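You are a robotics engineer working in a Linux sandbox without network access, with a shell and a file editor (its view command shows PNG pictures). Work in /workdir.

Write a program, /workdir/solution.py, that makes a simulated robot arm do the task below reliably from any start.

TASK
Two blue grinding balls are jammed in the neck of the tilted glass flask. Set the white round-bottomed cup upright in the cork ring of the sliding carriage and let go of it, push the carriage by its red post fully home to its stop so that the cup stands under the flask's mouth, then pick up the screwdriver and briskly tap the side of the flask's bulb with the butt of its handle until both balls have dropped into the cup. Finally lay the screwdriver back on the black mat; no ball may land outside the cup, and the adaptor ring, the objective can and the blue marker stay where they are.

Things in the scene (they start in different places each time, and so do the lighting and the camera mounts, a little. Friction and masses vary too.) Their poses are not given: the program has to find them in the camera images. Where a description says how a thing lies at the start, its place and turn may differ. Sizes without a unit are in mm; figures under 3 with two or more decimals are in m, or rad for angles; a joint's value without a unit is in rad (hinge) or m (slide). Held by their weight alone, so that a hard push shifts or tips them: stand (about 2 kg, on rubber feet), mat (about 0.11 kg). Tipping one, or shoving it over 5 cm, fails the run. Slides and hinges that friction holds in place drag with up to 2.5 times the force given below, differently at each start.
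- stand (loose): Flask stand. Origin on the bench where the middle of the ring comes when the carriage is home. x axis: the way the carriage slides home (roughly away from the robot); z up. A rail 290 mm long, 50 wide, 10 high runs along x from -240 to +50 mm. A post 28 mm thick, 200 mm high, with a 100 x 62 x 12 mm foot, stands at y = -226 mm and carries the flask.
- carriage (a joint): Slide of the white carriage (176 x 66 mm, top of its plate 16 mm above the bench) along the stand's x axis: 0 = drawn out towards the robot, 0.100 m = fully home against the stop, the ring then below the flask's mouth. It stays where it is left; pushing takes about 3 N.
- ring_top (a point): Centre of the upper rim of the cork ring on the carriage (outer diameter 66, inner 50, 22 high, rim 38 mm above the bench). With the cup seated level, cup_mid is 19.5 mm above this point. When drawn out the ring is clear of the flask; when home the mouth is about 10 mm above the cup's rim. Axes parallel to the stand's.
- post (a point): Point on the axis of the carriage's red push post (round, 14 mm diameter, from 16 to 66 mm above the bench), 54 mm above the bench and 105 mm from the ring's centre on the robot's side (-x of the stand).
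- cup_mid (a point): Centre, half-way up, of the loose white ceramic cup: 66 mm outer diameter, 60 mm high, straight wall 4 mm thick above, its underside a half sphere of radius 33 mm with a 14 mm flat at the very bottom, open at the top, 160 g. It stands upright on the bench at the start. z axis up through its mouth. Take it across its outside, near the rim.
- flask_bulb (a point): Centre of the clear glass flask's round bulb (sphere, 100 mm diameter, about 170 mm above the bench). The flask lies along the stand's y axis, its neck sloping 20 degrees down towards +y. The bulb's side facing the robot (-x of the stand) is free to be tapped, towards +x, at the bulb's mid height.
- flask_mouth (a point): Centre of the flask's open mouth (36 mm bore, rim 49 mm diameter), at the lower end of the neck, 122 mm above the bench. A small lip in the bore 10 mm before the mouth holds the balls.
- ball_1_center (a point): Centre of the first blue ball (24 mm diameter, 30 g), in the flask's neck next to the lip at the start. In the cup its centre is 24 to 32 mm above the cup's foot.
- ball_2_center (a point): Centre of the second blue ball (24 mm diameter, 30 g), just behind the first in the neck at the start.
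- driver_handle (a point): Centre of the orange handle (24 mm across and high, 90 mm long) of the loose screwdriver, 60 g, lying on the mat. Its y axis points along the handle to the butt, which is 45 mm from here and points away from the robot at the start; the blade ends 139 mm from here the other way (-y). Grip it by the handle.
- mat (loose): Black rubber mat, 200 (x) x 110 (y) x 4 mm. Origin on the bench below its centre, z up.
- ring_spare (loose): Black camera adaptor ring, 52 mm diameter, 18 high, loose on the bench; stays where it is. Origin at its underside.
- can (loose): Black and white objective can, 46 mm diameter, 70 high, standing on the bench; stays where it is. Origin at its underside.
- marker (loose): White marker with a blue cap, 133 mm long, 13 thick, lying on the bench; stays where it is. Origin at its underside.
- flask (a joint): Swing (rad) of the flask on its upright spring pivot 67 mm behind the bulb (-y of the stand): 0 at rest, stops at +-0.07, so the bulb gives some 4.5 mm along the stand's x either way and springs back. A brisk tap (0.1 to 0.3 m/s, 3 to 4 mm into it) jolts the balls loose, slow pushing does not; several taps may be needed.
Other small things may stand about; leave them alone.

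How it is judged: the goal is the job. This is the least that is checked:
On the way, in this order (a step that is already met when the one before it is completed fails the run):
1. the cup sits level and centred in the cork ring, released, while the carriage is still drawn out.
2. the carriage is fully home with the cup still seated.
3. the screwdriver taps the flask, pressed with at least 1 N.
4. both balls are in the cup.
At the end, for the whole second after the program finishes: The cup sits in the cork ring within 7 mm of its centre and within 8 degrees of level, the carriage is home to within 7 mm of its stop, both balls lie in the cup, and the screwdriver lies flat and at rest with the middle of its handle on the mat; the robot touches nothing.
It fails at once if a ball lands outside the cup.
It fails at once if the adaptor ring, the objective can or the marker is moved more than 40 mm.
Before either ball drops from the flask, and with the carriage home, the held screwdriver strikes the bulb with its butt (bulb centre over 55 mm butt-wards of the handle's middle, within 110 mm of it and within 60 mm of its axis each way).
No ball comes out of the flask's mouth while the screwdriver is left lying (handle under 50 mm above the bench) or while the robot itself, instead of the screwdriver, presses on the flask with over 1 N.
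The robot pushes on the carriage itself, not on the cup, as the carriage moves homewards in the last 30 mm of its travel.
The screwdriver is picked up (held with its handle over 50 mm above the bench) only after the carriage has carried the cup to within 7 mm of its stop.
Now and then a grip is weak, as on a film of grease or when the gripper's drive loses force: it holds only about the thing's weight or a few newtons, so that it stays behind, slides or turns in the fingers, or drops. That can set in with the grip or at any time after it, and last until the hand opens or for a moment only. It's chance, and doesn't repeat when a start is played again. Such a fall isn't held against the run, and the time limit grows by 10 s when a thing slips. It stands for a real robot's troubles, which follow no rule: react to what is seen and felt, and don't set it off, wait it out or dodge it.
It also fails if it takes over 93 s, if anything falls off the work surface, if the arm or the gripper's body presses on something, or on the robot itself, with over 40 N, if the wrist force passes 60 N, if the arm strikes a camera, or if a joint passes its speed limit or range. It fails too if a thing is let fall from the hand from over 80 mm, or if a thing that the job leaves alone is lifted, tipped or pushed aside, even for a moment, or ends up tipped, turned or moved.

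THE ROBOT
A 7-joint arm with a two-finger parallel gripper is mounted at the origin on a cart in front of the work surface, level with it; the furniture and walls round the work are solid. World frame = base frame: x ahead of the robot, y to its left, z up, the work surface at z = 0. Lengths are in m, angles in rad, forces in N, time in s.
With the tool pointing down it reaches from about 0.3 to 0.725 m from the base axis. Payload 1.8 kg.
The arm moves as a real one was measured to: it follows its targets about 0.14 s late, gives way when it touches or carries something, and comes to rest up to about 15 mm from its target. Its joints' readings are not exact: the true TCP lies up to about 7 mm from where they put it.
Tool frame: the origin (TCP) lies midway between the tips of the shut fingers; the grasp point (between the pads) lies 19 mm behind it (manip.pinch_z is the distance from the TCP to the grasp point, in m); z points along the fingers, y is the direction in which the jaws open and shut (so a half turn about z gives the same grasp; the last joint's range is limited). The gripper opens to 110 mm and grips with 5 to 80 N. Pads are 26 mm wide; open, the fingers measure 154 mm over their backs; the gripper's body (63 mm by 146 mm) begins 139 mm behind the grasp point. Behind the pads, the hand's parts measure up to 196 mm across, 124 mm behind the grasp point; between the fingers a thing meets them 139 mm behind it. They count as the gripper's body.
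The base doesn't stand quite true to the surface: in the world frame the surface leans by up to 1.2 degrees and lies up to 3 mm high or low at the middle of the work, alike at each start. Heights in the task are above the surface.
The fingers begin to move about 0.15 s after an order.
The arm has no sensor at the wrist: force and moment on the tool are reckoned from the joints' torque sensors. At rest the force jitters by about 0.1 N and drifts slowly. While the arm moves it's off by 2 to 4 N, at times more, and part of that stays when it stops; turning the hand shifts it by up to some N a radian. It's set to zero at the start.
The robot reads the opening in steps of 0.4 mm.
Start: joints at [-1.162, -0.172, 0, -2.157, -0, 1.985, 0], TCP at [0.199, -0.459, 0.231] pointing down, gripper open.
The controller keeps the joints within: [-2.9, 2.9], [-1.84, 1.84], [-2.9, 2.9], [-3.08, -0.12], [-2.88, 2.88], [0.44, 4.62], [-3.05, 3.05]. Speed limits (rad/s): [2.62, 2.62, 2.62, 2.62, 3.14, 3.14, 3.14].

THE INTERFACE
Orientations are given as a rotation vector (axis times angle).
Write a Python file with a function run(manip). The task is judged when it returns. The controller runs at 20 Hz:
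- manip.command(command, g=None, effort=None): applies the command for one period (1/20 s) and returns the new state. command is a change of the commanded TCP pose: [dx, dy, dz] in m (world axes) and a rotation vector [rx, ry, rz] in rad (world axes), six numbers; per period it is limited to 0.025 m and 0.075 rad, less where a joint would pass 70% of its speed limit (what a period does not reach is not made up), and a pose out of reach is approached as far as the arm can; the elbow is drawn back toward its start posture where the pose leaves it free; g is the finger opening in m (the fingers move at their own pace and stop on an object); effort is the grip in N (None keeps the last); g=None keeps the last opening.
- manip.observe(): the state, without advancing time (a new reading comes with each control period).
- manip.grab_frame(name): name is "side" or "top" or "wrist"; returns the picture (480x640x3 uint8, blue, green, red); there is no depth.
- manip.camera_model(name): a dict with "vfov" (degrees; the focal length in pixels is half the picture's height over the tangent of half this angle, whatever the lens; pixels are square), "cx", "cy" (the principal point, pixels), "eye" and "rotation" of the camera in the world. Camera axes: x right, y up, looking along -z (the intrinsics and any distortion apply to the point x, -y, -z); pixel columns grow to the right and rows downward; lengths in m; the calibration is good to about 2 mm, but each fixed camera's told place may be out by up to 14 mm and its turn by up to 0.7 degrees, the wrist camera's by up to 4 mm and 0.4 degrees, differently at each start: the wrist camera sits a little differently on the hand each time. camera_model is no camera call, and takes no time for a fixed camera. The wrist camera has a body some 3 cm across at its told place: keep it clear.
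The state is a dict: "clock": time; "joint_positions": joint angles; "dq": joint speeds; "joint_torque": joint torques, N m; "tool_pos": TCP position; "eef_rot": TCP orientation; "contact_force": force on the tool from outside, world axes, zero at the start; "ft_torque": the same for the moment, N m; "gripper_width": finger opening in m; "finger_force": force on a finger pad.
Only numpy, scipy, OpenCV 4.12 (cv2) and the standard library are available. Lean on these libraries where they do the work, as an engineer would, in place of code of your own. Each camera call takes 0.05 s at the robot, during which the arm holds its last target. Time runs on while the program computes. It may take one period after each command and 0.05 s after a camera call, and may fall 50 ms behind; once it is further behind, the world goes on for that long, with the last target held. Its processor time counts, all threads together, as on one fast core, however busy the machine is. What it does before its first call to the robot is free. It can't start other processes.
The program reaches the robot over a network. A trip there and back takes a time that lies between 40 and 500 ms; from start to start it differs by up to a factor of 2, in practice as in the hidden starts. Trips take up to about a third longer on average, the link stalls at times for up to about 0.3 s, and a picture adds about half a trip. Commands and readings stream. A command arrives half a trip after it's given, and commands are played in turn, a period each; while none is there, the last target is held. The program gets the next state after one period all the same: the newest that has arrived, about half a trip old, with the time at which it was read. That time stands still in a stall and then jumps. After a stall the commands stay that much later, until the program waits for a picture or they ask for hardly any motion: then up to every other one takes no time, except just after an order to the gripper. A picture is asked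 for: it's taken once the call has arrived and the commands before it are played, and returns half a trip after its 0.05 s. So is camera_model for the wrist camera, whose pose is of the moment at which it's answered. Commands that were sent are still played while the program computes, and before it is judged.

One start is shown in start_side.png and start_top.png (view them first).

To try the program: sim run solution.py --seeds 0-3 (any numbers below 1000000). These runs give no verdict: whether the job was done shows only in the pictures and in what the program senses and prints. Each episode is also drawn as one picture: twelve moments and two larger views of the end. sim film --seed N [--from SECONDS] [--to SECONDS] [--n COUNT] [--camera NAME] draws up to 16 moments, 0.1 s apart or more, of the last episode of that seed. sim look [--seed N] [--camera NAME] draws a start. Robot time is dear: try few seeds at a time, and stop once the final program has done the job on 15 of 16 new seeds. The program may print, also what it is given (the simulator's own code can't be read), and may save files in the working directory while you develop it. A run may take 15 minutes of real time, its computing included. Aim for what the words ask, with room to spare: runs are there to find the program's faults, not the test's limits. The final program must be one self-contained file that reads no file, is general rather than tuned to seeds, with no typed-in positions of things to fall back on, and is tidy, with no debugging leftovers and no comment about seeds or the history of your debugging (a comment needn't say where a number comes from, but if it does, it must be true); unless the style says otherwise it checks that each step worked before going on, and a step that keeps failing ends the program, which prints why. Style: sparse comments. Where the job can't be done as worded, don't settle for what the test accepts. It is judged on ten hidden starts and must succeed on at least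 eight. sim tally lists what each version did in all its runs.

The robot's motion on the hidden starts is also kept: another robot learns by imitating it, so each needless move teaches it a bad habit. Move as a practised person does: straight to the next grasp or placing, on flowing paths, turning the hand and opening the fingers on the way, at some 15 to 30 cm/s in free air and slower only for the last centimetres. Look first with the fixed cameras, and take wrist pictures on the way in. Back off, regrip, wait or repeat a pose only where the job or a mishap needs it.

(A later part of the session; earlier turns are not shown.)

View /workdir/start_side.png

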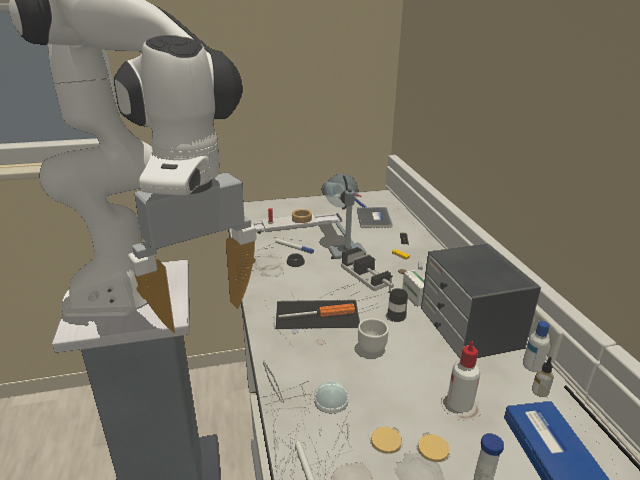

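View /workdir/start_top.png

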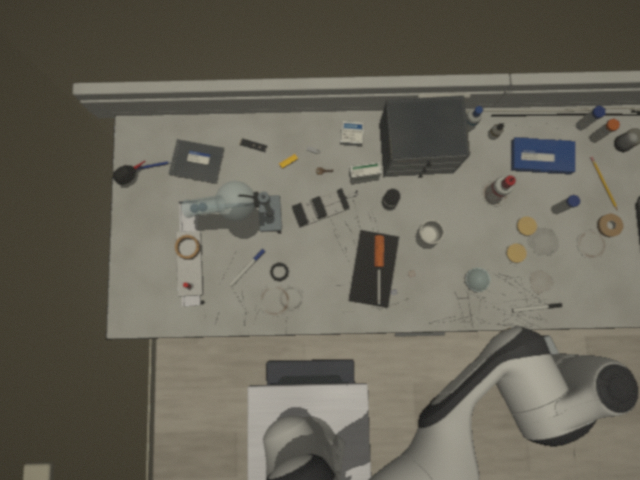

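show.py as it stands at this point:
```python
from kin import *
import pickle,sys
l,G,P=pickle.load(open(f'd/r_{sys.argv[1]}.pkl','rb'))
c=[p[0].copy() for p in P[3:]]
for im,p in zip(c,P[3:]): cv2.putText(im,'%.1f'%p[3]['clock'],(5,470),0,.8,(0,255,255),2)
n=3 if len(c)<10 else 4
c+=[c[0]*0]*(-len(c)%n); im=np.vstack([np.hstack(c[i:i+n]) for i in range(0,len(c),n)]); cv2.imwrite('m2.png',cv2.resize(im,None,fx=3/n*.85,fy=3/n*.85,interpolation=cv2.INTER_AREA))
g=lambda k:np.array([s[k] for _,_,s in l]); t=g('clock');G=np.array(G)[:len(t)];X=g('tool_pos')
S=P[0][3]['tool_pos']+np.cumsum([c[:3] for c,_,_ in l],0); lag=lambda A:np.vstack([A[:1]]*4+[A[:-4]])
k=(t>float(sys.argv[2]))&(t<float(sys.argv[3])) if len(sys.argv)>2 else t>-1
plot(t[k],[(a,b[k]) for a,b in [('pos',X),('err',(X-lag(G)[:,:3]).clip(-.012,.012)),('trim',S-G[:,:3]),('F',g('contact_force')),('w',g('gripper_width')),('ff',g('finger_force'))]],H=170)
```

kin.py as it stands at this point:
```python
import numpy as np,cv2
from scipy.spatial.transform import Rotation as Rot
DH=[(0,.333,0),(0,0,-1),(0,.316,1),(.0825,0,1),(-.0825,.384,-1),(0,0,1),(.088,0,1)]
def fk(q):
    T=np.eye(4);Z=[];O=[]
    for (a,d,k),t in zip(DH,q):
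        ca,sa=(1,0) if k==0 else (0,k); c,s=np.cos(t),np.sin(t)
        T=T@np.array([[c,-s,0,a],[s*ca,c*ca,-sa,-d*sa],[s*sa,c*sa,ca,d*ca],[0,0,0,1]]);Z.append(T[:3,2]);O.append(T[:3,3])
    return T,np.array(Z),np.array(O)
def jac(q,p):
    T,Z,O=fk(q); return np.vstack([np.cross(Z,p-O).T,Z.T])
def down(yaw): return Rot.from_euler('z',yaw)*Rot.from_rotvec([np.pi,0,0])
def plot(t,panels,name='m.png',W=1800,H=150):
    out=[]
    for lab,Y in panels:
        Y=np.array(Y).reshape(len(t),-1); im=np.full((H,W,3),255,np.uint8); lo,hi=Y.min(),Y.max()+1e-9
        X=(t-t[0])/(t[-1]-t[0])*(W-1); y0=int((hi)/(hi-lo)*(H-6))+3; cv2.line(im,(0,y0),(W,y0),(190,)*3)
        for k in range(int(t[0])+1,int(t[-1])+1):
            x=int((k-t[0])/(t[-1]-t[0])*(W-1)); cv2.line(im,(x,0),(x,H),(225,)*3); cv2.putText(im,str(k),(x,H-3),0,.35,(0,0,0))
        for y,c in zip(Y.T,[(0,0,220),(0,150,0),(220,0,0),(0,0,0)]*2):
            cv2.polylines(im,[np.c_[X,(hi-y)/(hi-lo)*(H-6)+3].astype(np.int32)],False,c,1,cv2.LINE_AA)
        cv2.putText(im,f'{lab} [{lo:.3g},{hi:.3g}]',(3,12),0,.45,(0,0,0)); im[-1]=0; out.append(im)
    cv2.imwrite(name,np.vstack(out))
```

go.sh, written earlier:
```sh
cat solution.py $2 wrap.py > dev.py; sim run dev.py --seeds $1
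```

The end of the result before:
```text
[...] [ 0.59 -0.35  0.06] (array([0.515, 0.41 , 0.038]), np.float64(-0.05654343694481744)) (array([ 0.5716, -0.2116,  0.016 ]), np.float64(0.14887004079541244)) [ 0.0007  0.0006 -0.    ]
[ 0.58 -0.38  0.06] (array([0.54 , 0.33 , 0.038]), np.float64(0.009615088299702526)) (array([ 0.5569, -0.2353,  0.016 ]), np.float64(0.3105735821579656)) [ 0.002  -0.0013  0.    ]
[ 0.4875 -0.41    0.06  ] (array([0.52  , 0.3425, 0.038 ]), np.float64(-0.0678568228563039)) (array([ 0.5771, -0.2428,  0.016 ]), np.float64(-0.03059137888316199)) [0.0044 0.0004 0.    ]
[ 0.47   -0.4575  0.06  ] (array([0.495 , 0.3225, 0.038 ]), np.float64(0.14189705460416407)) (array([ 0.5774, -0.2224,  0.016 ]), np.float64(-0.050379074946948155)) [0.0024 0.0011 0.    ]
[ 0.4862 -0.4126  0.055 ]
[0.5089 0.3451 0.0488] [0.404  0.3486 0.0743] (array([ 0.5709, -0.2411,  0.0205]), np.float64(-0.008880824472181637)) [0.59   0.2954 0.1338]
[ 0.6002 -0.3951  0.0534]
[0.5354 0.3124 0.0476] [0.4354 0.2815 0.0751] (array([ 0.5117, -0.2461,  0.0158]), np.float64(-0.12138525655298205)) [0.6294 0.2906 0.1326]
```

```bash
cd /workdir; sh go.sh 0; python3 show.py 3075775
```

View /workdir/m2.png

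View /workdir/m.png

```text
seed 0: ran (43.91 s, 0.11 s of it while the program computed)
  peaks (forces smoothed over 0.04 s; joint_speed as a share of its limit): {'wrist_N': 10.65, 'joint_speed': 0.3}
  printed:
    rim [ 0.4902 -0.4145  0.0557] [ 0.4875 -0.41    0.06  ]
    ring [0.5136 0.3434 0.0484] [0.52   0.3425 0.038 ] held [-0.001   0.0007 -0.0329]
    over [ 0.0035  0.0012  0.0033 -0.0069 -0.0027  0.007 ]
    True [ 0.003   0.0012  0.0027 -0.0017  0.0031 -0.0023]
    down [ 0.0029  0.0012  0.0024 -0.0013  0.0023 -0.0016]
    seated [-0.0049 -0.0027  0.0481] ball [ 0.0847 -0.0442  0.085 ]
    yaw -0.0678568228563039 -0.03484865677582494 0.10449021394589683
    ball [ 0.0832 -0.047   0.085 ]
    travel 0.08323041540153664 [ 0.0829 -0.0004  0.028 ] [ 0.0829  0.0005 -0.002 ]
    handle (array([ 0.5756, -0.2404,  0.019 ]), np.float64(-0.004160934499789715)) (array([ 0.5771, -0.2429,  0.016 ]), np.float64(-0.027693733137638787))
    [10, 20, 30, 20, 10] -4.0 
     [[ -4.   -4.   -4.   -4.   -4.1  -4.1  -3.8  -2.3   0.6   4.1   5.9   5.8   4.6]
     [ -8.4  -8.5  -8.5  -8.4  -8.3  -8.1  -8.   -8.2  -9.1 -10.3 -11.2 -11.6 -11. ]
     [  4.3   4.2   4.1   4.1   4.1   4.2   4.3   4.6   5.3   6.2   6.4   6.1   5.3]]
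    [10, 20, 30, 20, 10] -1.9 
     [[ -1.9  -1.8  -1.7  -1.6  -1.6  -1.5  -1.4  -0.4   1.6   2.6   2.6   2.6   5.4]
     [ -5.1  -5.2  -5.4  -5.6  -5.7  -5.7  -6.   -7.1  -8.3  -8.8  -8.8  -8.8 -10.3]
     [  2.1   2.1   2.2   2.2   2.2   2.2   2.3   2.5   3.3   3.6   3.6   3.6   4.5]]
    [8, 20, 32, 44, 22] -1.1 
     [[ -1.2  -1.1  -1.   -0.9  -0.8  -0.8  -0.7  -0.2   1.9   6.1  11.2  13.1  11.6]
     [ -5.   -5.1  -5.3  -5.5  -5.6  -5.6  -5.8  -6.6  -8.   -9.4 -10.3 -10.8 -10.9]
     [  1.9   2.    2.1   2.2   2.2   2.3   2.3   2.4   3.2   4.7   6.3   6.6   5.8]]
    [8, 20, 32, 44, 22] -0.4 
     [[ -0.6  -0.6  -0.6  -0.5  -0.5  -0.5  -0.5  -0.1   1.7   5.8  10.9  12.8  11.4]
     [ -6.4  -6.4  -6.4  -6.3  -6.3  -6.4  -6.5  -7.   -8.   -9.1  -9.8 -10.3 -10.4]
     [  1.8   2.1   2.2   2.3   2.4   2.4   2.4   2.5   3.2   4.8   6.3   6.7   5.8]]
    [12, 24, 36, 12, -6, -6] -0.0 
     [[-0.3 -0.3 -0.2 -0.2 -0.2 -0.2 -0.1  0.4  2.7  5.9  6.5  4.9  2.6  0.8]
     [-7.1 -7.1 -7.  -7.  -7.  -7.  -7.1 -7.5 -8.1 -8.6 -9.1 -9.1 -8.7 -8.3]
     [ 1.8  2.   2.2  2.3  2.3  2.3  2.3  2.6  3.6  4.9  5.2  4.6  3.7  3. ]]
    [12, 24, 36, 12, -6, -6] -0.9 
     [[-0.9 -0.8 -0.8 -0.9 -0.9 -0.9 -0.8 -0.2  2.2  5.6  6.2  4.7  2.4  0.7]
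     [-7.4 -7.4 -7.4 -7.4 -7.4 -7.4 -7.4 -7.8 -8.3 -8.8 -9.2 -9.1 -8.7 -8.2]
     [ 2.3  2.3  2.3  2.3  2.3  2.3  2.3  2.6  3.7  5.   5.3  4.7  3.8  3.1]]
    [20, 40, 40, 18, -4] -0.9 
     [[-0.9 -0.9 -0.9 -0.9 -0.9 -0.9 -0.8  1.1  4.9  6.5  5.5  4.1  2.6]
     [-7.4 -7.4 -7.4 -7.4 -7.4 -7.4 -7.4 -7.8 -8.1 -8.5 -8.6 -8.4 -8.1]
     [ 2.3  2.3  2.3  2.3  2.3  2.3  2.4  3.2  4.6  5.3  4.9  4.1  3.4]]
    [8, 16, 24, 32, 40, 16, -8] 0.0 
     [[ 0.   0.   0.   0.1  0.9  3.   6.8 10.8 11.2  8.8  5.9  3.5  1.6  0.5 -0.1]
     [-7.3 -7.3 -7.3 -7.4 -7.7 -8.1 -8.4 -8.5 -8.7 -8.6 -8.2 -7.8 -7.5 -7.3 -7.3]
     [ 1.9  2.   2.   2.   2.5  3.7  5.2  6.5  6.4  5.3  4.1  3.   2.3  1.9  1.8]]
    False [-0.0024  0.0008  0.0063  0.0008  0.0016  0.0029]
    (array([ 0.5681, -0.237 ,  0.019 ]), np.float64(0.007362770202936186))
    id 3075775
seed 0 drawn, picture: /workdir/pics/film_22_0.png
1 run
```

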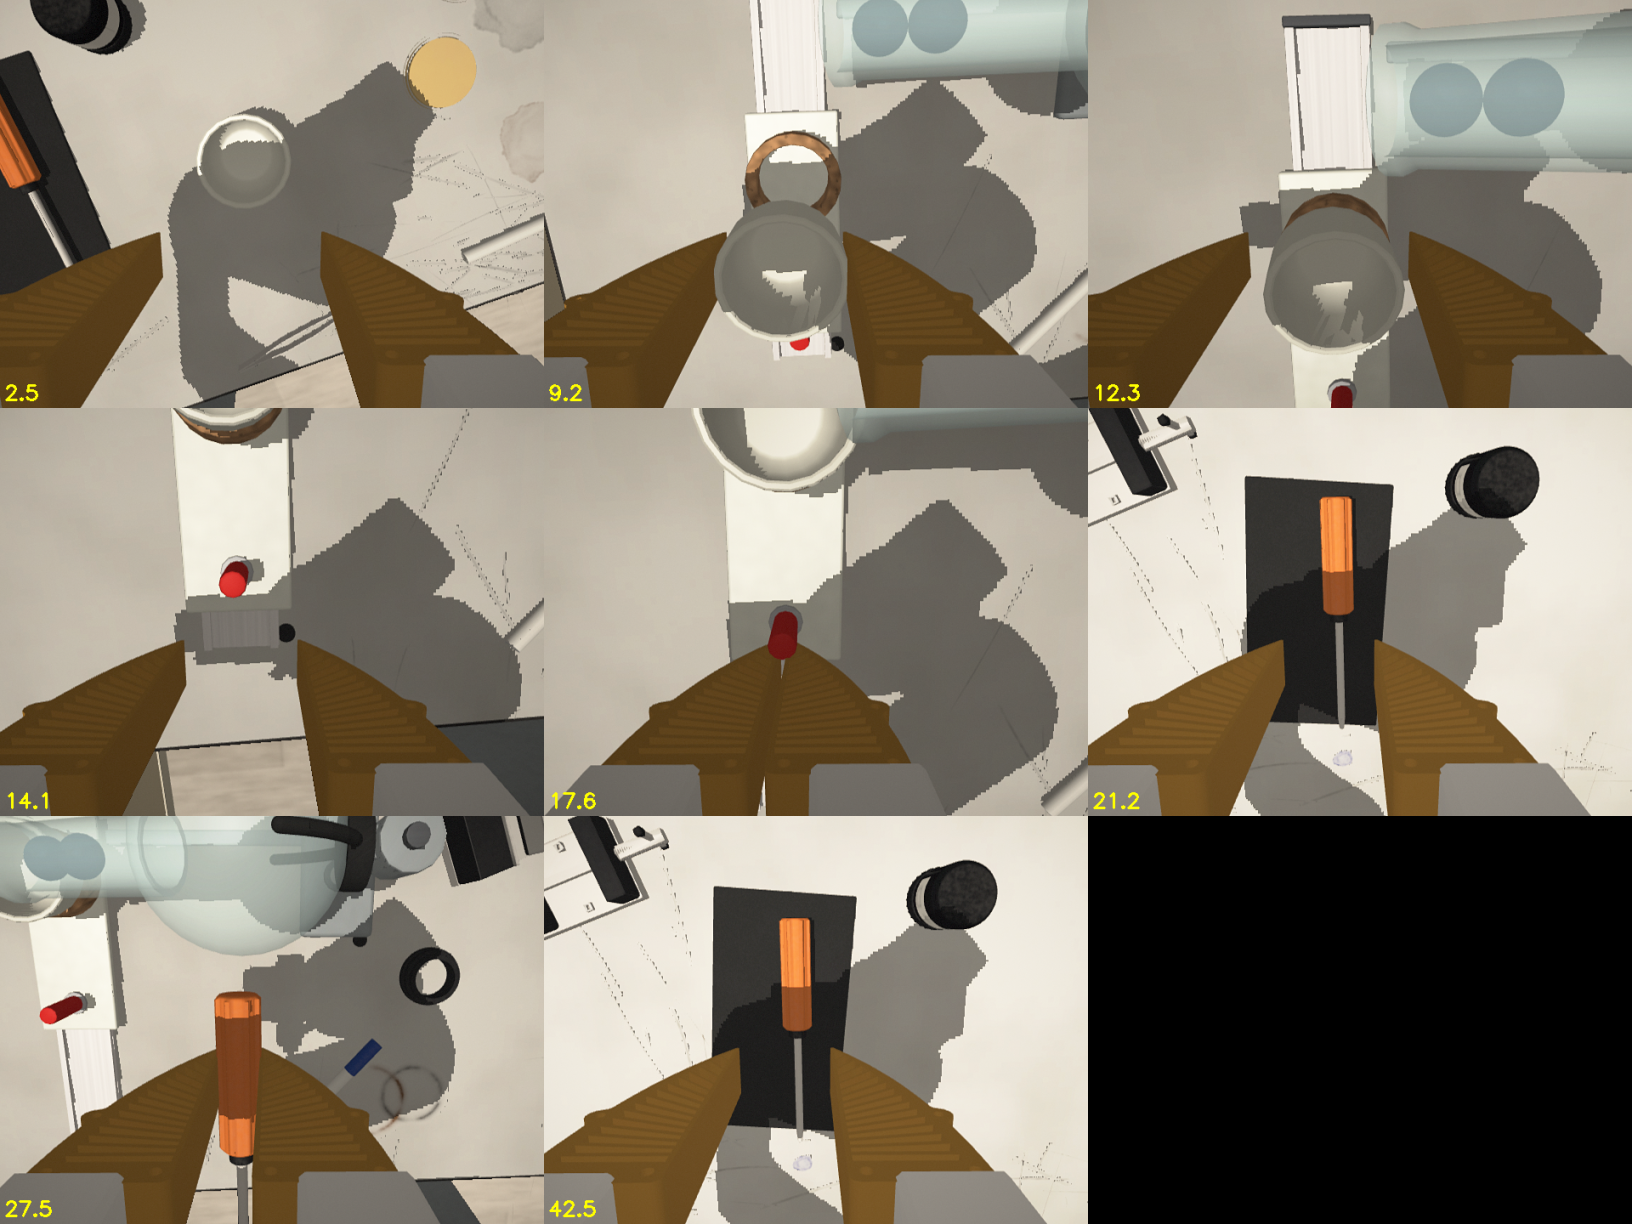

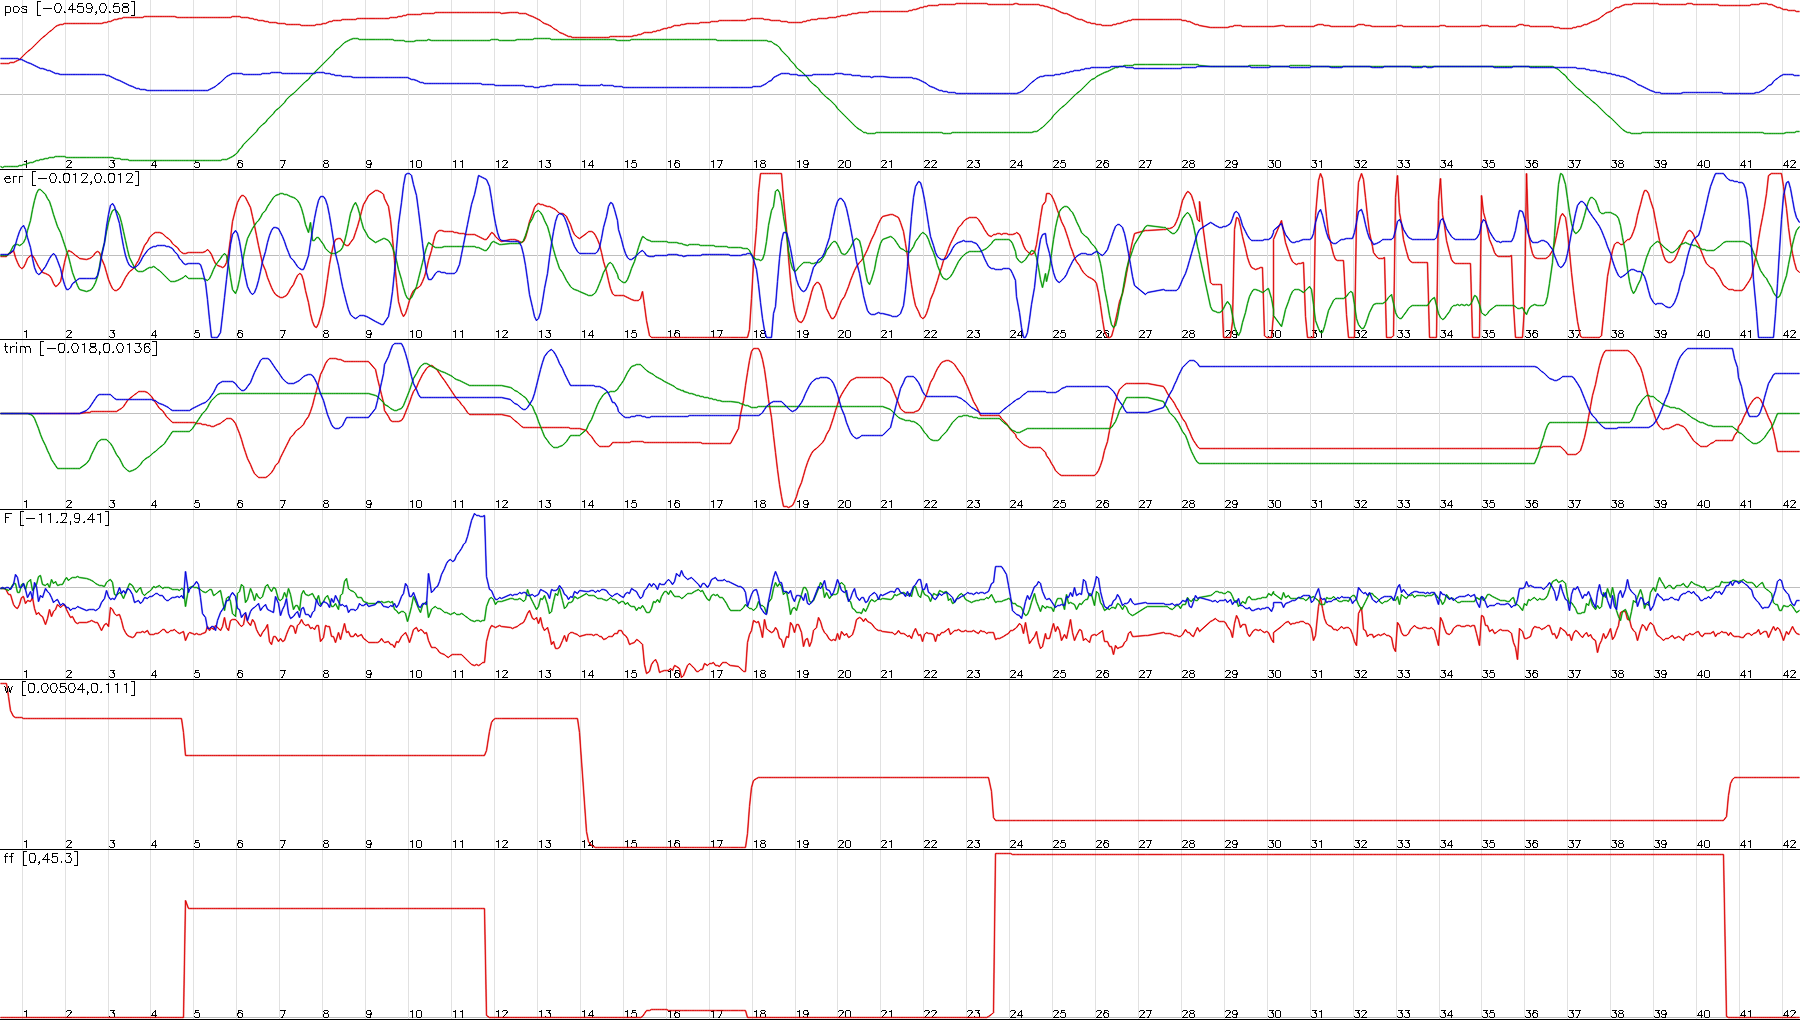

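```bash
cd /workdir; cp d/r_3075775.pkl d/id_a.pkl; cat > ident.py <<'E'
from kin import *
import pickle,glob,sys
from scipy import optimize
np.set_printoptions(precision=3,suppress=True,linewidth=200)
Q0=np.array([-1.162,-0.172,0,-2.157,0,1.985,0]);H=.0125
def tcp(q):
    T=fk(q)[0]; return T[:3,3]+.3483*T[:3,2],T
def load():
    D=[]
    for f in sorted(glob.glob('d/p1*')):
        l,_=pickle.load(open(f,'rb')); S=[s for q,s in l]
        D.append((S,np.array([q[:3] for q,s in l]),[down(q[3]) for q,s in l]))
    return D
def prep(S,X,R):
    t=np.array([s['clock'] for s in S]);Q=np.array([s['joint_positions'] for s in S])
    off=Rot.from_matrix(fk(Q[0])[0][:3,:3]).inv()*Rot.from_rotvec(S[0]['eef_rot'])
    def ik(rate):
        q=Q[0].copy();o=[]
        for x,r in zip(X,R):
            for it in range(3):
                p,T=tcp(q);J=jac(q,p);Ji=np.linalg.pinv(J)
                q=q+Ji@np.r_[x-p,(r*(Rot.from_matrix(T[:3,:3])*off).inv()).as_rotvec()]+(it==0)*rate*(np.eye(7)-Ji@J)@(Q0-q)
            o.append(q)
        return np.array(o)
    return t,Q,ik,off
if __name__=='__main__':
  for S,X,R in load():
    t,Q,ik,off=prep(S,X,R);print(off.as_rotvec(),np.unique(np.round(np.diff(t),3),return_counts=True))
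    Z={r:ik(r) for r in (.01,.015,.02,.025,.03,.04,.05)}
    for r in Z: print(r,np.std(Z[r][:-4]-Q[4:],0))
E
python3 ident.py; which gcc cc
```

```text
[0. 0. 0.] (array([0.05 , 0.267, 0.275]), array([394,   3,   8]))
0.01 [0.244 0.054 0.252 0.034 0.126 0.023 0.079]
0.015 [0.243 0.052 0.25  0.034 0.122 0.022 0.076]
0.02 [0.245 0.051 0.251 0.034 0.119 0.022 0.075]
0.025 [0.248 0.051 0.253 0.034 0.118 0.021 0.074]
0.03 [0.25  0.05  0.255 0.034 0.117 0.021 0.073]
0.04 [0.254 0.05  0.258 0.034 0.116 0.021 0.073]
0.05 [0.256 0.05  0.26  0.034 0.116 0.021 0.073]
[ 0.  0. -0.] (array([0.008, 0.017, 0.042, 0.05 , 0.058, 0.083, 0.092, 0.217, 0.225, 0.242, 0.283]), array([  1,   1,   5, 378,   5,   1,   1,   5,   4,   1,   1]))
0.01 [0.242 0.051 0.251 0.027 0.128 0.023 0.083]
0.015 [0.242 0.049 0.249 0.027 0.123 0.022 0.08 ]
0.02 [0.245 0.048 0.25  0.027 0.12  0.021 0.079]
0.025 [0.249 0.047 0.253 0.027 0.118 0.021 0.078]
0.03 [0.252 0.046 0.255 0.027 0.117 0.02  0.078]
0.04 [0.257 0.046 0.259 0.027 0.116 0.02  0.077]
0.05 [0.261 0.045 0.262 0.027 0.116 0.02  0.077]
which: no gcc in (/usr/local/sbin:/usr/local/bin:/usr/sbin:/usr/bin:/sbin:/bin)
which: no cc in (/usr/local/sbin:/usr/local/bin:/usr/sbin:/usr/bin:/sbin:/bin)
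```

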